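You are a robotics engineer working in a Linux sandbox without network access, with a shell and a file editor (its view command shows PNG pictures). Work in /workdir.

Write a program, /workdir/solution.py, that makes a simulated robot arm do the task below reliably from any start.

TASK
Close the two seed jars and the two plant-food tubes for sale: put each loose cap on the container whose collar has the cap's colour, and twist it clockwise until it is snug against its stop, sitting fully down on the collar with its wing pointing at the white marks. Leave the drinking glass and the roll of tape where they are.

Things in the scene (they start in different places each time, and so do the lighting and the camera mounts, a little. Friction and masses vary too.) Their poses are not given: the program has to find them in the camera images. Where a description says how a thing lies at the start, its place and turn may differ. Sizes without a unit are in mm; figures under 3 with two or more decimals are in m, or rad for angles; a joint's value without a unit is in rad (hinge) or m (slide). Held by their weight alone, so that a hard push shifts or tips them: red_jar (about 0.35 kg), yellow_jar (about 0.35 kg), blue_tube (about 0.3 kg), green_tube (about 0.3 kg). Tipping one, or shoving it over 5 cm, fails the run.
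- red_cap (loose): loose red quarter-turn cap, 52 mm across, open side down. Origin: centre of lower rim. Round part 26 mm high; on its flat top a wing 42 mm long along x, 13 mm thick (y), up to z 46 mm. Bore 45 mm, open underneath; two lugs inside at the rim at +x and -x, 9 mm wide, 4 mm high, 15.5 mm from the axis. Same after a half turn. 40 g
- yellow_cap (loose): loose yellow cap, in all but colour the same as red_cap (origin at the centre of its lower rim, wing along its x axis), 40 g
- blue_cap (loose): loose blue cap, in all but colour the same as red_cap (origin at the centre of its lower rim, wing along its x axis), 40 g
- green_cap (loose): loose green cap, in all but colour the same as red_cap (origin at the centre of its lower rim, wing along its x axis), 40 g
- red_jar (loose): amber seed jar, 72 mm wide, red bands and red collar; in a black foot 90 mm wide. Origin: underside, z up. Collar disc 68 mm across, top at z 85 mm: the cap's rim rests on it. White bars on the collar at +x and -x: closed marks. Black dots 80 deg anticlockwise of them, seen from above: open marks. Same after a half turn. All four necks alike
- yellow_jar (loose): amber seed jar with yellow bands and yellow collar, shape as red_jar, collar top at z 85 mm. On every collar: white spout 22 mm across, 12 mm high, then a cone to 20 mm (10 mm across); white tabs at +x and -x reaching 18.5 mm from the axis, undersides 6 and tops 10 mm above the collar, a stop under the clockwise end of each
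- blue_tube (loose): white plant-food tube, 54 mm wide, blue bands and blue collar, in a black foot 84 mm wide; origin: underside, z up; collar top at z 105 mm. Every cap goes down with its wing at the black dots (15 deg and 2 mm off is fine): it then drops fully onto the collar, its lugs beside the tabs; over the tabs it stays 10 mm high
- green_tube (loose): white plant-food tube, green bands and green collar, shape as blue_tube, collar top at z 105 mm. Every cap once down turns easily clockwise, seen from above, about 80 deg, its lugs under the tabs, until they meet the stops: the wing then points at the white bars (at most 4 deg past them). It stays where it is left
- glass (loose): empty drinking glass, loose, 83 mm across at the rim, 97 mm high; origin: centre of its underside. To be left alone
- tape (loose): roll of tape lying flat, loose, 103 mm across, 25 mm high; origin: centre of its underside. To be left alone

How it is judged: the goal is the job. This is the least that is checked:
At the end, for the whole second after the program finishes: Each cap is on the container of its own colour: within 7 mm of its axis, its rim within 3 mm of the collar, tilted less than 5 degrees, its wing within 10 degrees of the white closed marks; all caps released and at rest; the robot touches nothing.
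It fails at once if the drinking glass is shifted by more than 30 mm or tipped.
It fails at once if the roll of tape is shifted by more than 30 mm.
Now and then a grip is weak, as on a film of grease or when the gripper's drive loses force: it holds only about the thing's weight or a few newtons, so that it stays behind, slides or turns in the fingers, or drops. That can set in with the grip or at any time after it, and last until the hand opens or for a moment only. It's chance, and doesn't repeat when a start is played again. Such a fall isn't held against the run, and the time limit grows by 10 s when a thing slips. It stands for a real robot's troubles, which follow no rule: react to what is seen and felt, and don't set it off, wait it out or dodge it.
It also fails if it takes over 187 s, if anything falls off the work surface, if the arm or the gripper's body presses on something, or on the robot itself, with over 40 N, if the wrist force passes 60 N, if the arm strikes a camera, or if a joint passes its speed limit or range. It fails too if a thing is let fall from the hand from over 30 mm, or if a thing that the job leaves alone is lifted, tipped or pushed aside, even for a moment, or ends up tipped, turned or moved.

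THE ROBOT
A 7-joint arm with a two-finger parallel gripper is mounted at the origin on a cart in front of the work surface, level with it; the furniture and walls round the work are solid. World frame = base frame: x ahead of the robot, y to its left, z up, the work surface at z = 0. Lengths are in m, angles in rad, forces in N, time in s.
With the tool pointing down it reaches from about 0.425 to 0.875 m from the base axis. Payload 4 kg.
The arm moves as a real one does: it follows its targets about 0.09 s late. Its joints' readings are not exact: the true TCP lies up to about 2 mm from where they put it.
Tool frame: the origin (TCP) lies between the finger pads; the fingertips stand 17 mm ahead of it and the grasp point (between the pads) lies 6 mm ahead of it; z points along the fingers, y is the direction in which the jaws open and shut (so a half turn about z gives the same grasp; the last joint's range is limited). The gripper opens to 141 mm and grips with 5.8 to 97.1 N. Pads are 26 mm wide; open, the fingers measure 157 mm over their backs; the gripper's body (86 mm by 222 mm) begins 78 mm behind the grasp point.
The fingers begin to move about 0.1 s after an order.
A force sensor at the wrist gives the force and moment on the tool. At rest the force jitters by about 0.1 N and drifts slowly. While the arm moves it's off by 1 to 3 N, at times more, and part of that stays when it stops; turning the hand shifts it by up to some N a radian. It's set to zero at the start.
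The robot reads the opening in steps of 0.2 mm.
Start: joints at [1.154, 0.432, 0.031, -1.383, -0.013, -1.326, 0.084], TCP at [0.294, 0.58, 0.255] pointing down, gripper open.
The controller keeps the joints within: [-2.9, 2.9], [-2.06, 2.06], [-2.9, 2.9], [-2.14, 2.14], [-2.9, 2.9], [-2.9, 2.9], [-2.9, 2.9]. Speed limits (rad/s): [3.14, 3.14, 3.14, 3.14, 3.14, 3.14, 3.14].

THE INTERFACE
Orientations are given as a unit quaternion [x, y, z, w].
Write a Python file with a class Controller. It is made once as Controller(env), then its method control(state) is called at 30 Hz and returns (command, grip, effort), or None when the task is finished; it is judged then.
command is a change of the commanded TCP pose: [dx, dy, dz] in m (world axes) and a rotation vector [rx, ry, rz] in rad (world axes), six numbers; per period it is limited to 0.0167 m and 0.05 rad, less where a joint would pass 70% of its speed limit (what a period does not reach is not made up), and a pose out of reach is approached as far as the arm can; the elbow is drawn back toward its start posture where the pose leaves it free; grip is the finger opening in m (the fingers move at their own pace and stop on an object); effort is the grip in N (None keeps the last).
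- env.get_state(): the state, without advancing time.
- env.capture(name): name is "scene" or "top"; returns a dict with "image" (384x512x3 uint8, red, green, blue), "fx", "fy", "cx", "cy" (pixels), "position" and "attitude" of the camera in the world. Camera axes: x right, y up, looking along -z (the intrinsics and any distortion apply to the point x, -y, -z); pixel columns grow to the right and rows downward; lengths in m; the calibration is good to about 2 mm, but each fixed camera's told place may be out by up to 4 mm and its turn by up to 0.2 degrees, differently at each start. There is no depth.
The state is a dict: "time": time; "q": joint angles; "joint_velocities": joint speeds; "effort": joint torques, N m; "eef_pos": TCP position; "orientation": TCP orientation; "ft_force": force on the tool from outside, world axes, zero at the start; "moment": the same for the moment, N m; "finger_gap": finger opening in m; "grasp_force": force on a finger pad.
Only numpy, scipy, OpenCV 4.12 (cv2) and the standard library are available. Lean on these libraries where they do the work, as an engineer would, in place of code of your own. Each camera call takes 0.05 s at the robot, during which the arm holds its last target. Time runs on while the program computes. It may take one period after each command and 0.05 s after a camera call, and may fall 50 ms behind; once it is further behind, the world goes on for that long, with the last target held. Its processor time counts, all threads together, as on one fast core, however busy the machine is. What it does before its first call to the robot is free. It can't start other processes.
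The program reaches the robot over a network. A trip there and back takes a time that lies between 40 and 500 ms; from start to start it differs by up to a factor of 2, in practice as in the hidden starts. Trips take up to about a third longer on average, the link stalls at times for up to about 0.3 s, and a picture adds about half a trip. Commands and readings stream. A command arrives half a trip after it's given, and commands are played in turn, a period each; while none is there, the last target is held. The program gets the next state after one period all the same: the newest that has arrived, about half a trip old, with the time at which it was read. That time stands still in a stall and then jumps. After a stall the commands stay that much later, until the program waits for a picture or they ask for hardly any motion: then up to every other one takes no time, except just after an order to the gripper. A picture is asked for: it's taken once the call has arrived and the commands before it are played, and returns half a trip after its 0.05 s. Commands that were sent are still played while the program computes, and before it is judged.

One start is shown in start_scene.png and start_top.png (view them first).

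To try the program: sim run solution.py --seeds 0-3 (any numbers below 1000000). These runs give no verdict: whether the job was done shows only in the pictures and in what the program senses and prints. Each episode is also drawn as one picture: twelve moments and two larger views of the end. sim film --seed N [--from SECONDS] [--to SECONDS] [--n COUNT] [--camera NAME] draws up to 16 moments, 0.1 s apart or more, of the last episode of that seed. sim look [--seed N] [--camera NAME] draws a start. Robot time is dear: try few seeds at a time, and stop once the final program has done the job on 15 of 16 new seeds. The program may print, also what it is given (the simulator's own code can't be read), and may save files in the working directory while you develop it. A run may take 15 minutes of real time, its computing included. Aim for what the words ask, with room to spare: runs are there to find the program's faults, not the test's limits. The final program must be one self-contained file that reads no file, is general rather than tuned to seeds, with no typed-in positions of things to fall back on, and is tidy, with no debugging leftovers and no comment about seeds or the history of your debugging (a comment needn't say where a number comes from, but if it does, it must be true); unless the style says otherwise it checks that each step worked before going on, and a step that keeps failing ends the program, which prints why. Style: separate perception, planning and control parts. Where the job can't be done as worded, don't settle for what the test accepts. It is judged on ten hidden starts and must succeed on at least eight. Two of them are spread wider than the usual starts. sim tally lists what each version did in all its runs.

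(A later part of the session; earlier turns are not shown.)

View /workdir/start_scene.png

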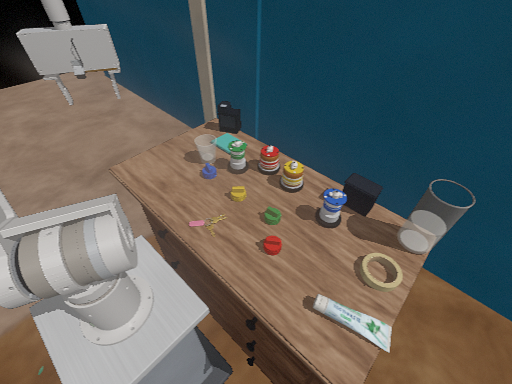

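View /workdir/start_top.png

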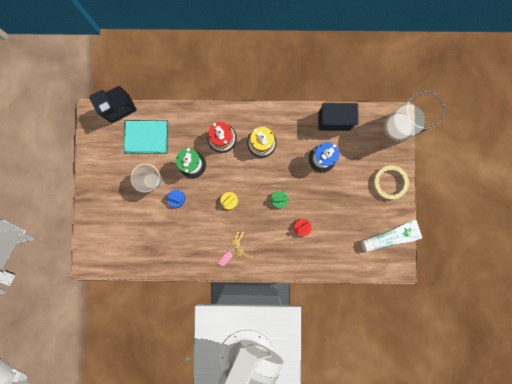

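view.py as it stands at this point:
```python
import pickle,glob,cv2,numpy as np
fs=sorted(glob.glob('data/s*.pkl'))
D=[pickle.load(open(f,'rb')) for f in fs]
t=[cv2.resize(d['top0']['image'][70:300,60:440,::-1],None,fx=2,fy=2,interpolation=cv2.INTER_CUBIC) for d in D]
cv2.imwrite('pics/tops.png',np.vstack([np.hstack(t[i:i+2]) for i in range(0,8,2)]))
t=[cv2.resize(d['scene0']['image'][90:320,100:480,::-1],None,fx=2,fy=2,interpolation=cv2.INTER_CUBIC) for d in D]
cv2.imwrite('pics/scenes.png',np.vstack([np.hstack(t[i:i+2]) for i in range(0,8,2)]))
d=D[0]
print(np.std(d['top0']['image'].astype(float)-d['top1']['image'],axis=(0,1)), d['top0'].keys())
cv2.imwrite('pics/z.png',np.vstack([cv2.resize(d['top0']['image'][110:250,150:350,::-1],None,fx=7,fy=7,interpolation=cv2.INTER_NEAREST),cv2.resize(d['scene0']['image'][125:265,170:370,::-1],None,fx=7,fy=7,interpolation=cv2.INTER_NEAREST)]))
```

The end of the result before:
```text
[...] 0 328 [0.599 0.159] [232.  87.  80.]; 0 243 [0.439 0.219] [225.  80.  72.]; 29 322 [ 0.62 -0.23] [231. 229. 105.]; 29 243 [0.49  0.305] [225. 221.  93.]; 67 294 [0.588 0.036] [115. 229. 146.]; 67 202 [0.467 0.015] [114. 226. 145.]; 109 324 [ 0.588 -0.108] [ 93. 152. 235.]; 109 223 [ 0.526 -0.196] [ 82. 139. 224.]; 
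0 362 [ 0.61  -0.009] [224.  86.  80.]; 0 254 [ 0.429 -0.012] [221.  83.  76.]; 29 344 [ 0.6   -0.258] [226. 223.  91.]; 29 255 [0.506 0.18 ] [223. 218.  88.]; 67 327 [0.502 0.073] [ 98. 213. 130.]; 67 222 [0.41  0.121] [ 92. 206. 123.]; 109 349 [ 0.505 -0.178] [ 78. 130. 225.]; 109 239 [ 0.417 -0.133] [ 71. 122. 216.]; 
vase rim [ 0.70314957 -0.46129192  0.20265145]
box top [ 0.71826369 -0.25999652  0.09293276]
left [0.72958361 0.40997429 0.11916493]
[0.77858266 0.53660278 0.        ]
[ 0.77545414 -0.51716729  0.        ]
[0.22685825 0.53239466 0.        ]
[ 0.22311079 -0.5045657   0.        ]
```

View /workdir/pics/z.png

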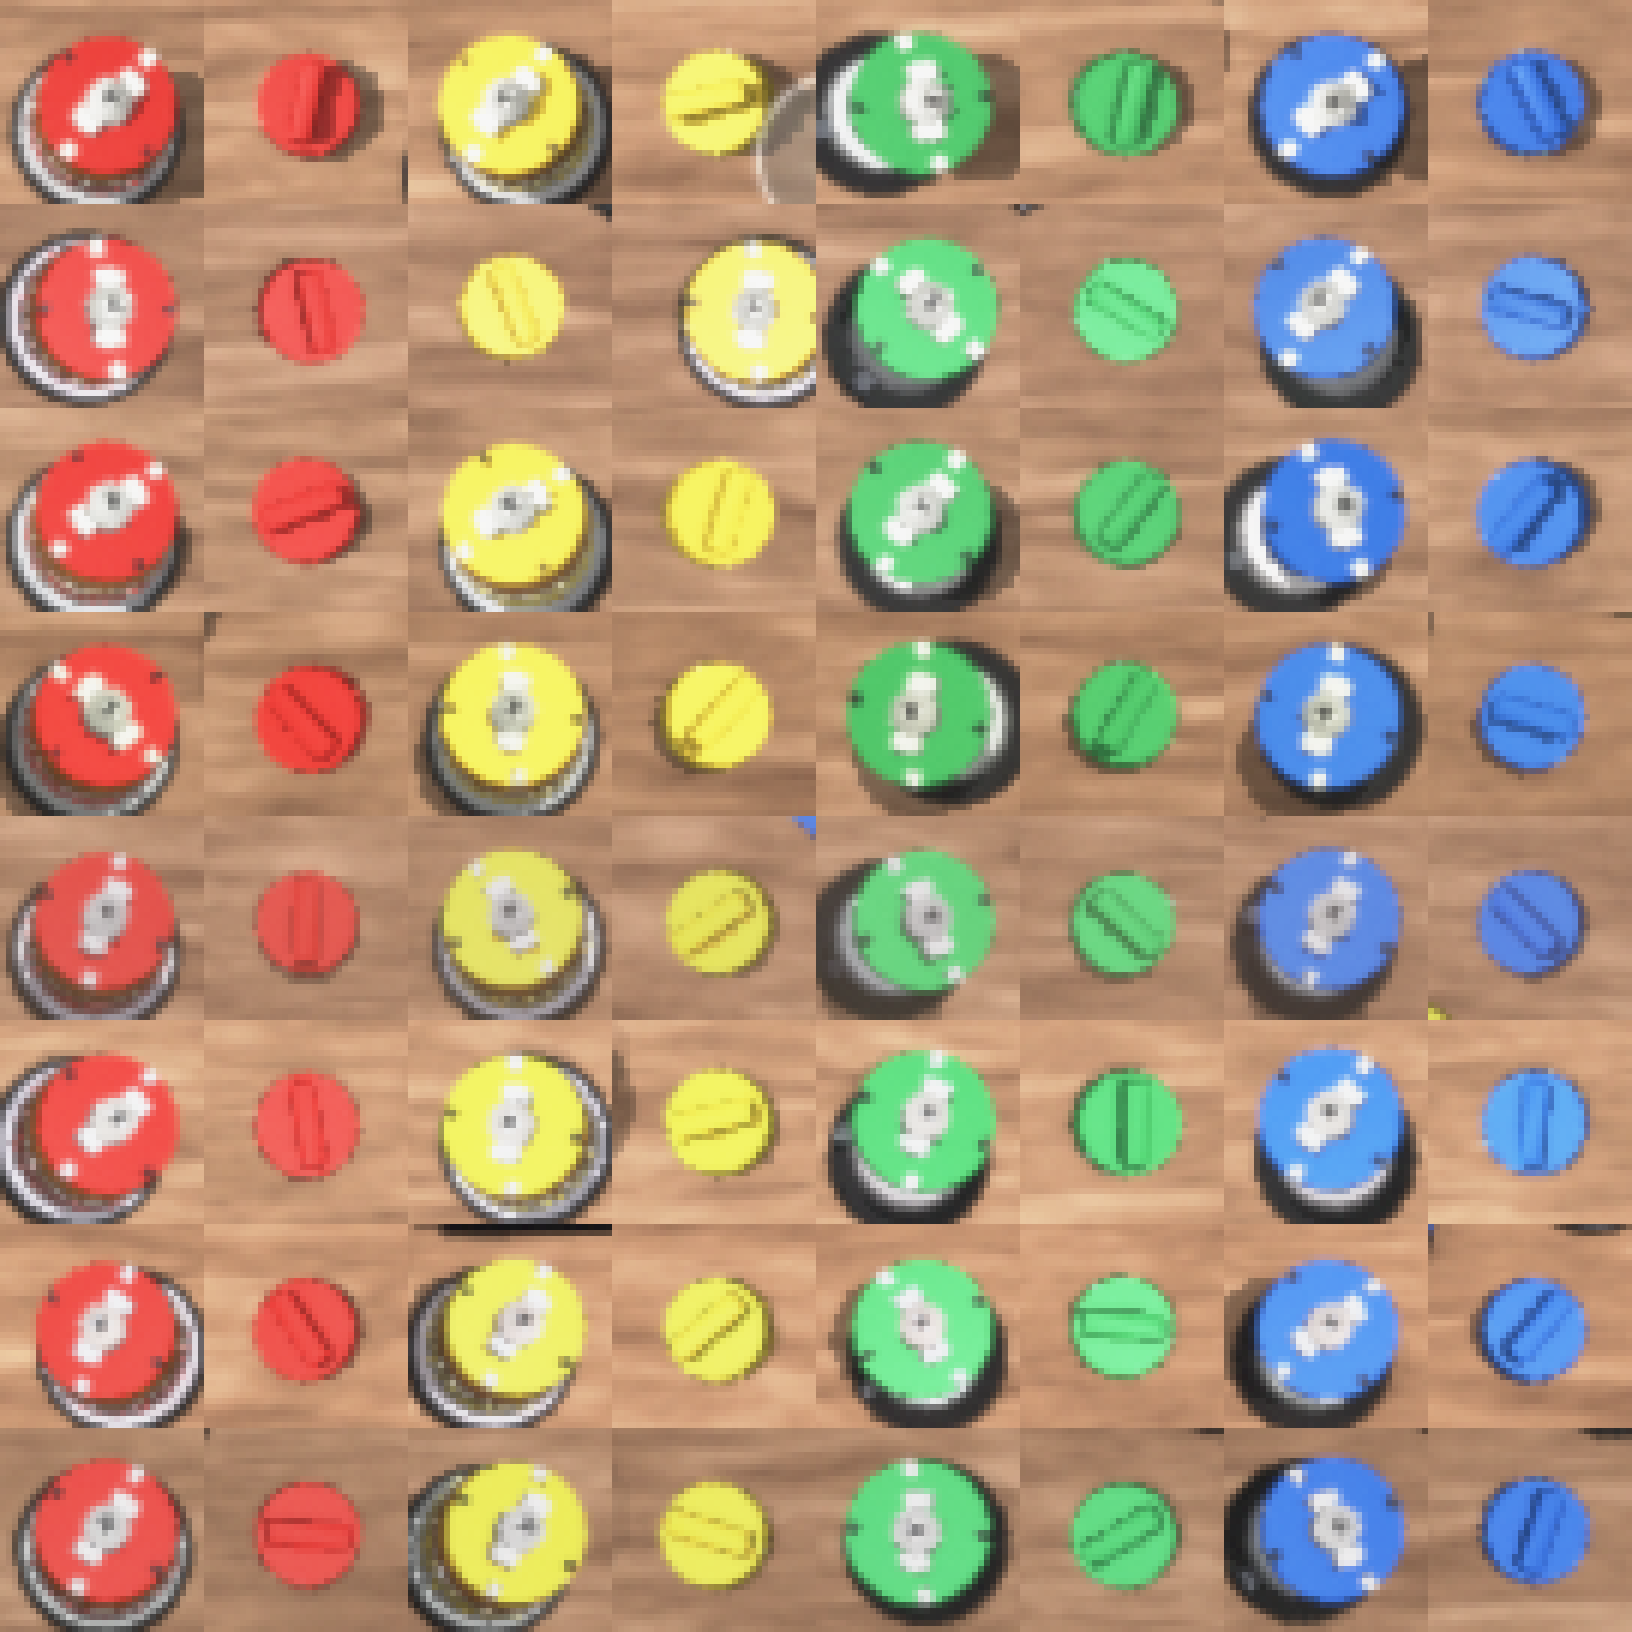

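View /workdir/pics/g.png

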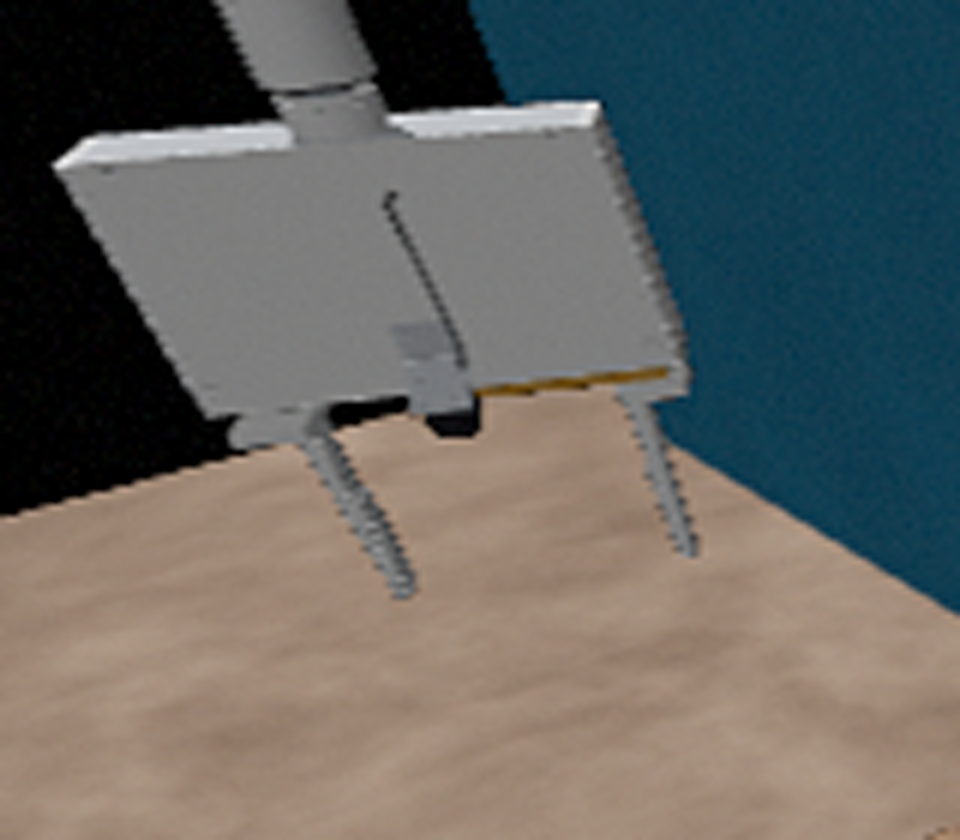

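```bash
cd /workdir; cat > p_head.py <<'E'
"""Close four containers with their quarter-turn caps.

Perception   finds collars, caps and the glass in the top camera's picture.
Planning     chooses the order, the grasps and the paths.
Control      moves the arm and feels for the collar and the stop.
Controller   runs the job step by step and checks each step.
"""
from dataclasses import dataclass
from itertools import permutations

import cv2
import numpy as np
from scipy.optimize import least_squares
from scipy.spatial.transform import Rotation
from scipy.special import expit

cv2.setNumThreads(1)

DEG = np.pi / 180

# The things (m, rad).
COLLAR_HEIGHT = {"red": 0.085, "yellow": 0.085, "blue": 0.105, "green": 0.105}
COLLAR_RADIUS = 0.034
SPOUT_RADIUS, SPOUT_HEIGHT = 0.011, 0.020
TAB_REACH, TAB_HEIGHT = 0.0185, 0.010
OPEN_ANGLE = 80 * DEG
CAP_RADIUS, CAP_HEIGHT = 0.026, 0.026
WING_LENGTH, WING_THICKNESS, WING_TOP = 0.042, 0.013, 0.046
GLASS_RADIUS, GLASS_HEIGHT = 0.0415, 0.097

# The robot (m, s).
PERIOD = 1 / 30
FINGERTIP = 0.017
FINGER_WIDTH, FINGER_THICKNESS = 0.026, 0.008
BODY_HALF_SIZE = (0.043, 0.111)
BODY_ABOVE_TCP = 0.072


def unit(angle):
    return np.array([np.cos(angle), np.sin(angle)])


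def bearing(xy):
    return np.arctan2(xy[1], xy[0])


def wrap_half_turn(angle):
    """The angle nearest to zero that is the same after a half turn."""
    return (angle + np.pi / 2) % np.pi - np.pi / 2


def box_distance(points, centre, yaw, half_x, half_y):
    """Signed distance of points in the plane from a turned rectangle."""
    offset = points - centre
    dx = np.abs(offset @ unit(yaw)) - half_x
    dy = np.abs(offset @ unit(yaw + np.pi / 2)) - half_y
    return np.hypot(np.maximum(dx, 0), np.maximum(dy, 0)) + np.minimum(np.maximum(dx, dy), 0)


def segment_distance(point, start, end):
    """Distance of a point from the segments start-end."""
    along = end - start
    share = np.sum((point - start) * along, -1) / np.maximum(np.sum(along**2, -1), 1e-12)
    return np.linalg.norm(start + np.clip(share, 0, 1)[..., None] * along - point, axis=-1)


E
cat > p_perc.py <<'E'
# ---------------------------------------------------------------- perception

HUE = {"red": 2, "yellow": 57, "green": 134, "blue": 217}
HUE_TOLERANCE = 17
MAP_CORNER, MAP_CELLS, MAP_STEP = np.array([0.15, -0.60]), (350, 600), 0.002
EDGE_BLUR = 0.0009


@dataclass
class Pose:
    xy: np.ndarray
    yaw: float


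@dataclass
class Pair:
    """What is seen of one container and its cap."""
    collar: Pose
    cap: Pose | None
    capped: bool


@dataclass
class Scene:
    pairs: dict
    glass: np.ndarray | None


class Picture:
    """A top picture, with the geometry between its pixels and level planes."""

    def __init__(self, shot):
        self.rgb = shot["image"].astype(np.float32)
        self.hsv = cv2.cvtColor(self.rgb / 255, cv2.COLOR_RGB2HSV)
        self.eye = np.asarray(shot["position"], float)
        intrinsics = np.array([[shot["fx"], 0, shot["cx"]], [0, shot["fy"], shot["cy"]], [0, 0, 1]])
        to_camera = Rotation.from_quat(shot["attitude"]).as_matrix().T
        self.matrix = intrinsics @ np.diag([1, -1, -1]) @ to_camera

    def homography(self, z):
        return self.matrix @ np.array([[1, 0, -self.eye[0]], [0, 1, -self.eye[1]], [0, 0, z - self.eye[2]]])

    def plane_map(self, image, z):
        """The image resampled on the plane at height z: rows along x, columns along y."""
        cells = np.array([[0, MAP_STEP, MAP_CORNER[0]], [MAP_STEP, 0, MAP_CORNER[1]], [0, 0, 1]])
        return cv2.warpPerspective(image, self.homography(z) @ cells, MAP_CELLS[::-1],
                                   flags=cv2.INTER_LINEAR | cv2.WARP_INVERSE_MAP)

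    def colour_mask(self, colour):
        hue, saturation, value = cv2.split(self.hsv)
        near = np.abs((hue - HUE[colour] + 180) % 360 - 180) < HUE_TOLERANCE
        return (near & (saturation > 0.3) & (value > 0.25)).astype(np.float32)

    def shifted(self, xy, z_from, z_to):
        """Where the lines of sight through points at one height cross another height."""
        return self.eye[:2] + (xy - self.eye[:2]) * (self.eye[2] - z_to) / (self.eye[2] - z_from)

    def patch(self, xy, z, radius):
        """The pixels round a point: where they lie at height z, and their colours."""
        plane = self.homography(z)
        centre = cv2.perspectiveTransform(np.array([[xy]]), plane)[0, 0].round().astype(int)
        reach = int(1.3 * radius * np.linalg.norm(self.matrix[0]) / (self.eye[2] - z)) + 1
        pixels = centre + np.mgrid[-reach:reach + 1, -reach:reach + 1].reshape(2, -1).T
        pixels = pixels[np.all((pixels >= 0) & (pixels < self.rgb.shape[1::-1]), axis=1)]
        points = cv2.perspectiveTransform(pixels[None].astype(float), np.linalg.inv(plane))[0]
        inside = np.linalg.norm(points - xy, axis=1) < radius
        return points[inside], self.rgb[pixels[inside, 1], pixels[inside, 0]].astype(float)


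def ring_mean(image, inner, outer):
    """For each map cell, the mean of the map over a ring round it."""
    reach = int(outer / MAP_STEP) + 1
    radius = np.hypot(*np.mgrid[-reach:reach + 1, -reach:reach + 1]) * MAP_STEP
    ring = ((radius >= inner) & (radius <= outer)).astype(np.float32)
    return cv2.filter2D(image, -1, ring / ring.sum())


def best_cell(score):
    cell = np.unravel_index(np.argmax(score), score.shape)
    return MAP_CORNER + MAP_STEP * np.array(cell), score[cell]


def cover(distance):
    """The share of a blurred pixel that a shape covers, from the distance to its outline."""
    return expit(-distance / EDGE_BLUR)


def layer_residual(layers, values):
    """Paint the layers over each other, each in the shade that fits best; return the misfit."""
    columns, free = [], np.ones(len(values))
    for layer in reversed(layers):
        columns.append(free * layer)
        free = free * (1 - layer)
    design = np.column_stack(columns + [free])
    shades = np.linalg.solve(design.T @ design + 1e-3 * np.eye(len(layers) + 1), design.T @ values)
    return design @ shades - values


class Perception:
    """Finds the things in one top picture, in the frame of the camera's told pose."""

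    def __init__(self, shot):
        self.picture = Picture(shot)
        table = np.median(self.picture.plane_map(self.picture.rgb, 0)[50:-50:4, 50:-50:4], axis=(0, 1))
        axis = np.cross(table, np.ones(3))
        # Wood, shadow, white and black all vanish along this axis; the four colours do not.
        self.tint_axis = axis / np.linalg.norm(axis)

    def scene(self):
        return Scene({colour: self.pair(colour) for colour in HUE}, self.glass())

    def pair(self, colour):
        mask, height = self.picture.colour_mask(colour), COLLAR_HEIGHT[colour]
        top = self.picture.plane_map(mask, height)
        xy, score = best_cell(ring_mean(top, 0.026, 0.033) - ring_mean(top, 0.038, 0.046))
        if score < 0.45:
            return None
        points, rgb = self.picture.patch(xy, height, COLLAR_RADIUS - 0.004)
        tint = np.abs(rgb @ self.tint_axis)
        middle = np.linalg.norm(points - xy, axis=1) < SPOUT_RADIUS
        capped = np.median(tint[middle]) > 0.5 * np.median(tint[~middle])
        collar = self.fit_collar(xy, height, capped)
        if capped:
            return Pair(collar, Pose(collar.xy, self.wing_yaw(collar.xy, height)), True)
        return Pair(collar, self.loose_cap(mask, collar.xy, height), False)

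    def fit_collar(self, xy, height, capped):
        points, rgb = self.picture.patch(xy, height, COLLAR_RADIUS + 0.008)
        tint = rgb @ self.tint_axis

        def at(above):
            return self.picture.shifted(points, height, height + above)

        below, tabs, spout, lid = at(-0.006), at(0.008), at(0.014), at(CAP_HEIGHT)

        def residual(pose):
            centre, yaw = pose[:2], pose[2]
            radius = np.linalg.norm(points - centre, axis=1)
            bars = np.maximum(box_distance(points, centre, yaw, COLLAR_RADIUS, 0.003), 0.027 - radius)
            layers = [cover(segment_distance(centre, points, below) - COLLAR_RADIUS),
                      cover(radius - COLLAR_RADIUS), cover(bars)]
            if capped:
                layers += [cover(segment_distance(centre, points, lid) - CAP_RADIUS),
                           cover(np.linalg.norm(lid - centre, axis=1) - CAP_RADIUS)]
            else:
                layers.append(cover(np.minimum(box_distance(tabs, centre, yaw, TAB_REACH, 0.0065),
                                               np.linalg.norm(spout - centre, axis=1) - SPOUT_RADIUS)))
            return layer_residual(layers, tint)

        yaw = min(np.arange(0, 180, 6) * DEG, key=lambda a: np.sum(residual(np.append(xy, a)) ** 2))
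        fit = least_squares(residual, np.append(xy, yaw), x_scale=[0.001, 0.001, 0.03],
                            loss="soft_l1", f_scale=0.1 * np.ptp(tint), max_nfev=12)
        return Pose(fit.x[:2], wrap_half_turn(fit.x[2]))

    def loose_cap(self, mask, collar_xy, collar_height):
        top = self.picture.plane_map(mask, CAP_HEIGHT)
        row, column = (self.picture.shifted(collar_xy, collar_height, CAP_HEIGHT) - MAP_CORNER) / MAP_STEP
        cv2.circle(top, (round(column), round(row)), round(0.040 / MAP_STEP), 0, -1)
        xy, score = best_cell(ring_mean(top, 0, 0.024) - ring_mean(top, 0.031, 0.038))
        if score < 0.55:
            return None
        points, rgb = self.picture.patch(xy, CAP_HEIGHT, CAP_RADIUS + 0.012)
        tint = rgb @ self.tint_axis
        rim = self.picture.shifted(points, CAP_HEIGHT, 0)
        inner = np.linalg.norm(points - xy, axis=1) < CAP_RADIUS - 0.006

        def residual(centre):
            layers = [cover(segment_distance(centre, points, rim) - CAP_RADIUS),
                      cover(np.linalg.norm(points - centre, axis=1) - CAP_RADIUS)]
            return layer_residual(layers, tint)[~inner]

        xy = least_squares(residual, xy, x_scale=0.001, loss="soft_l1",
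                           f_scale=0.1 * np.ptp(tint), max_nfev=12).x
        return Pose(xy, self.wing_yaw(xy, 0))

    def wing_yaw(self, xy, rim_height):
        """The direction along which the shading on a cap's top changes least."""
        points, rgb = self.picture.patch(xy, rim_height + CAP_HEIGHT + 0.004, CAP_RADIUS - 0.006)
        shade = rgb.sum(axis=1)
        knots = np.arange(-0.021, 0.022, 0.002)

        def misfit(yaw):
            across = (points - xy) @ unit(yaw + np.pi / 2)
            design = np.exp(-0.5 * ((across[:, None] - knots) / 0.0014) ** 2)
            design /= design.sum(axis=1, keepdims=True)
            profile = np.linalg.solve(design.T @ design + 0.01 * np.eye(len(knots)),
                                      design.T @ (shade - shade.mean()))
            return np.sum((design @ profile + shade.mean() - shade) ** 2)

        rough = min(np.arange(0, 180, 6) * DEG, key=misfit)
        return wrap_half_turn(min(rough + np.arange(-5, 5.1, 0.5) * DEG, key=misfit))

    def glass(self):
        """The glass's axis, from the thin pale circle of its rim."""
        blue = self.picture.plane_map(np.ascontiguousarray(self.picture.rgb[..., 2]), GLASS_HEIGHT)
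        ridge = cv2.morphologyEx(blue, cv2.MORPH_TOPHAT, cv2.getStructuringElement(cv2.MORPH_ELLIPSE, (5, 5)))
        ridge = np.minimum(ridge, 15) / 15
        xy, score = best_cell(ring_mean(ridge, GLASS_RADIUS - 0.0025, GLASS_RADIUS + 0.0005)
                              - ring_mean(ridge, 0.020, GLASS_RADIUS - 0.006))
        self.gs = score
        return xy if score > 0.3 else None


E
cat p_head.py p_perc.py > perc.py
cat > t1.py <<'E'
import pickle,glob,time,cv2,numpy as np
from perc import *
fs=sorted(glob.glob('data/s*.pkl'))
ims=[]
def draw(shot,P,S):
    k=3; im=cv2.resize(shot['image'][...,::-1],None,fx=k,fy=k,interpolation=cv2.INTER_CUBIC)
    def px(xy,z): return tuple(((cv2.perspectiveTransform(np.array([[xy]]),P.picture.homography(z))[0,0]+.5)*k-.5).round().astype(int))
    for c,p in S.pairs.items():
        if p is None: continue
        h=COLLAR_HEIGHT[c]
        for s in(-1,1):
            cv2.line(im,px(p.collar.xy+s*.036*unit(p.collar.yaw),h),px(p.collar.xy+s*.05*unit(p.collar.yaw),h),(255,0,255),1)
        if p.cap: z=.046+h*p.capped; cv2.line(im,px(p.cap.xy-.03*unit(p.cap.yaw),z),px(p.cap.xy+.03*unit(p.cap.yaw),z),(0,0,0),1,cv2.LINE_AA)
    if S.glass is not None: cv2.circle(im,px(S.glass,.097),4,(255,0,0),-1)
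    return im[100*k:260*k,90*k:410*k]
if __name__=='__main__':
  for f in fs:
    d=pickle.load(open(f,'rb'))
    for k in('top0','top1'):
        t=time.process_time();P=Perception(d[k]);S=P.scene();t=time.process_time()-t
        print('%.2f'%t,'%.2f'%P.gs,S.glass,*[f"{np.round(p.collar.xy*1e3,1)} {p.collar.yaw/DEG:.1f} {np.round(p.cap.xy*1e3,1)} {p.cap.yaw/DEG:.1f} {int(p.capped)}|" for p in S.pairs.values()])
    ims.append(draw(d[k],P,S))
  cv2.imwrite('pics/z.png',np.vstack([np.hstack(ims[i:i+2]) for i in range(0,8,2)]))
E
OMP_NUM_THREADS=1 python3 t1.py; python3 --version
```

View /workdir/pics/z.png

```text
0.43 0.83 [0.498 0.294] [ 642.2 -102.6] -43.8 [522.7  63.9] -13.0 0| [632.5 156.3] -37.2 [533.  373.3] -77.0 0| [ 483.6 -292.4] 12.4 [ 392.6 -228. ] -14.5 0| [484.9 -24.3] -47.5 [ 523.5 -181. ] 24.0 0|
0.44 0.83 [0.498 0.294] [ 642.2 -102.6] -43.9 [522.7  63.9] -12.5 0| [632.5 156.3] -37.2 [533.  373.3] -77.0 0| [ 483.6 -292.4] 12.4 [ 392.6 -228. ] -14.5 0| [484.9 -24.3] -47.4 [ 523.5 -181. ] 24.0 0|
0.45 0.88 [0.51  0.338] [ 508.2 -191.3] 7.2 [ 396.3 -165.3] 12.0 0| [528.   71.9] 1.8 [539.  -84.1] 21.5 0| [ 619.6 -158.3] 45.4 [438.1   1.4] 58.0 0| [658.5  98.9] -36.0 [451.  190.8] 73.5 0|
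0.50 0.88 [0.51  0.338] [ 508.2 -191.3] 7.2 [ 396.3 -165.3] 12.0 0| [528.1  71.9] 1.8 [539.  -84.1] 21.5 0| [ 619.6 -158.3] 45.4 [438.1   1.4] 58.0 0| [658.5  98.9] -35.9 [451.  190.8] 73.5 0|
0.44 0.88 [0.516 0.326] [ 698.3 -105.4] -52.3 [546.4 138.2] -68.5 0| [701.6 135.1] -52.1 [ 486.7 -252.8] -16.5 0| [606.9  11.1] -34.8 [ 519.1 -113.9] -37.5 0| [ 611.9 -263.3] 22.5 [349.9 285.4] -36.0 0|
0.48 0.88 [0.516 0.326] [ 698.3 -105.4] -52.2 [546.4 138.2] -68.5 0| [701.6 135. ] -52.2 [ 486.7 -252.8] -16.5 0| [606.9  11.1] -34.8 [ 519.1 -113.9] -37.5 0| [ 611.8 -263.3] 22.6 [349.9 285.5] -36.0 0|
0.45 0.74 [0.442 0.366] [ 644.3 -124.6] 45.7 [364.5 295.3] 42.0 0| [632.5  -6.5] 3.0 [ 520.9 -208.9] -44.5 0| [487.3 238.3] -6.5 [527.1 -55.8] -31.5 0| [500.9  92.2] -10.0 [449.2  -0. ] 73.5 0|
0.46 0.74 [0.442 0.366] [ 644.3 -124.6] 45.7 [364.5 295.3] 42.0 0| [632.5  -6.5] 3.0 [ 520.9 -208.9] -44.5 0| [487.3 238.3] -6.5 [527.1 -55.8] -31.5 0| [500.9  92.2] -10.0 [449.1  -0. ] 73.5 0|
0.50 0.84 [0.536 0.34 ] [697.2 -95.3] -14.1 [503.1  31.8] -2.0 0| [656.6  53.6] 35.3 [370.7 245.7] -53.0 0| [ 554.3 -256.5] 28.4 [ 439.4 -128.1] 48.5 0| [ 581.3 -120. ] -18.5 [438.9 186.5] 45.5 0|
0.50 0.83 [0.536 0.34 ] [697.2 -95.3] -14.0 [503.2  31.8] -2.5 0| [656.7  53.6] 35.3 [370.7 245.7] -53.0 0| [ 554.3 -256.5] 28.4 [ 439.4 -128.1] 48.5 0| [ 581.3 -120. ] -18.6 [438.9 186.5] 45.5 0|
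0.47 0.85 [0.552 0.316] [ 596.1 -273.9] -44.4 [449.8 -21.4] 8.5 0| [567.  120.3] -3.7 [533.7 222.4] -77.0 0| [ 654.3 -105.2] -14.5 [ 408.6 -231.3] -3.0 0| [671.1  27.9] -34.6 [436.   66.8] -6.5 0|
0.45 0.84 [0.552 0.316] [ 596.1 -273.9] -44.3 [449.8 -21.4] 8.5 0| [567.  120.3] -3.7 [533.8 222.4] -77.0 0| [ 654.3 -105.2] -14.5 [ 408.6 -231.3] -3.0 0| [671.1  28. ] -34.6 [436.1  66.8] -7.0 0|
0.49 0.88 [0.388 0.408] [600.1 159.6] -23.6 [439.  219.2] 32.0 0| [ 621.6 -232.4] -28.7 [489.6 306.3] -50.5 0| [587.2  35.7] 33.9 [467.1  14.3] 85.0 0| [ 587.8 -107.7] -49.2 [ 526.8 -197.5] -40.0 0|
0.39 0.88 [0.388 0.408] [600.1 159.6] -23.6 [439.  219.2] 32.0 0| [ 621.6 -232.4] -28.7 [489.6 306.3] -50.5 0| [587.2  35.8] 33.9 [467.1  14.3] 85.0 0| [ 587.7 -107.7] -49.0 [ 526.8 -197.5] -40.0 0|
0.48 0.77 [0.512 0.28 ] [610.8  -9.5] -29.2 [429.4 -12.2] 85.0 0| [ 601.  -259.6] -24.1 [506.6 180.8] 72.0 0| [501.4  73.1] 3.9 [410.2 121.6] -59.5 0| [ 504.9 -177.2] 31.7 [ 417.  -134.1] -19.0 0|
0.52 0.77 [0.512 0.28 ] [610.8  -9.5] -29.2 [429.3 -12.2] 85.0 0| [ 601.  -259.6] -24.1 [506.6 180.8] 72.0 0| [501.4  73.1] 3.9 [410.2 121.6] -60.0 0| [ 504.9 -177.2] 31.7 [ 417.  -134.1] -19.0 0|
Python 3.13.15
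```

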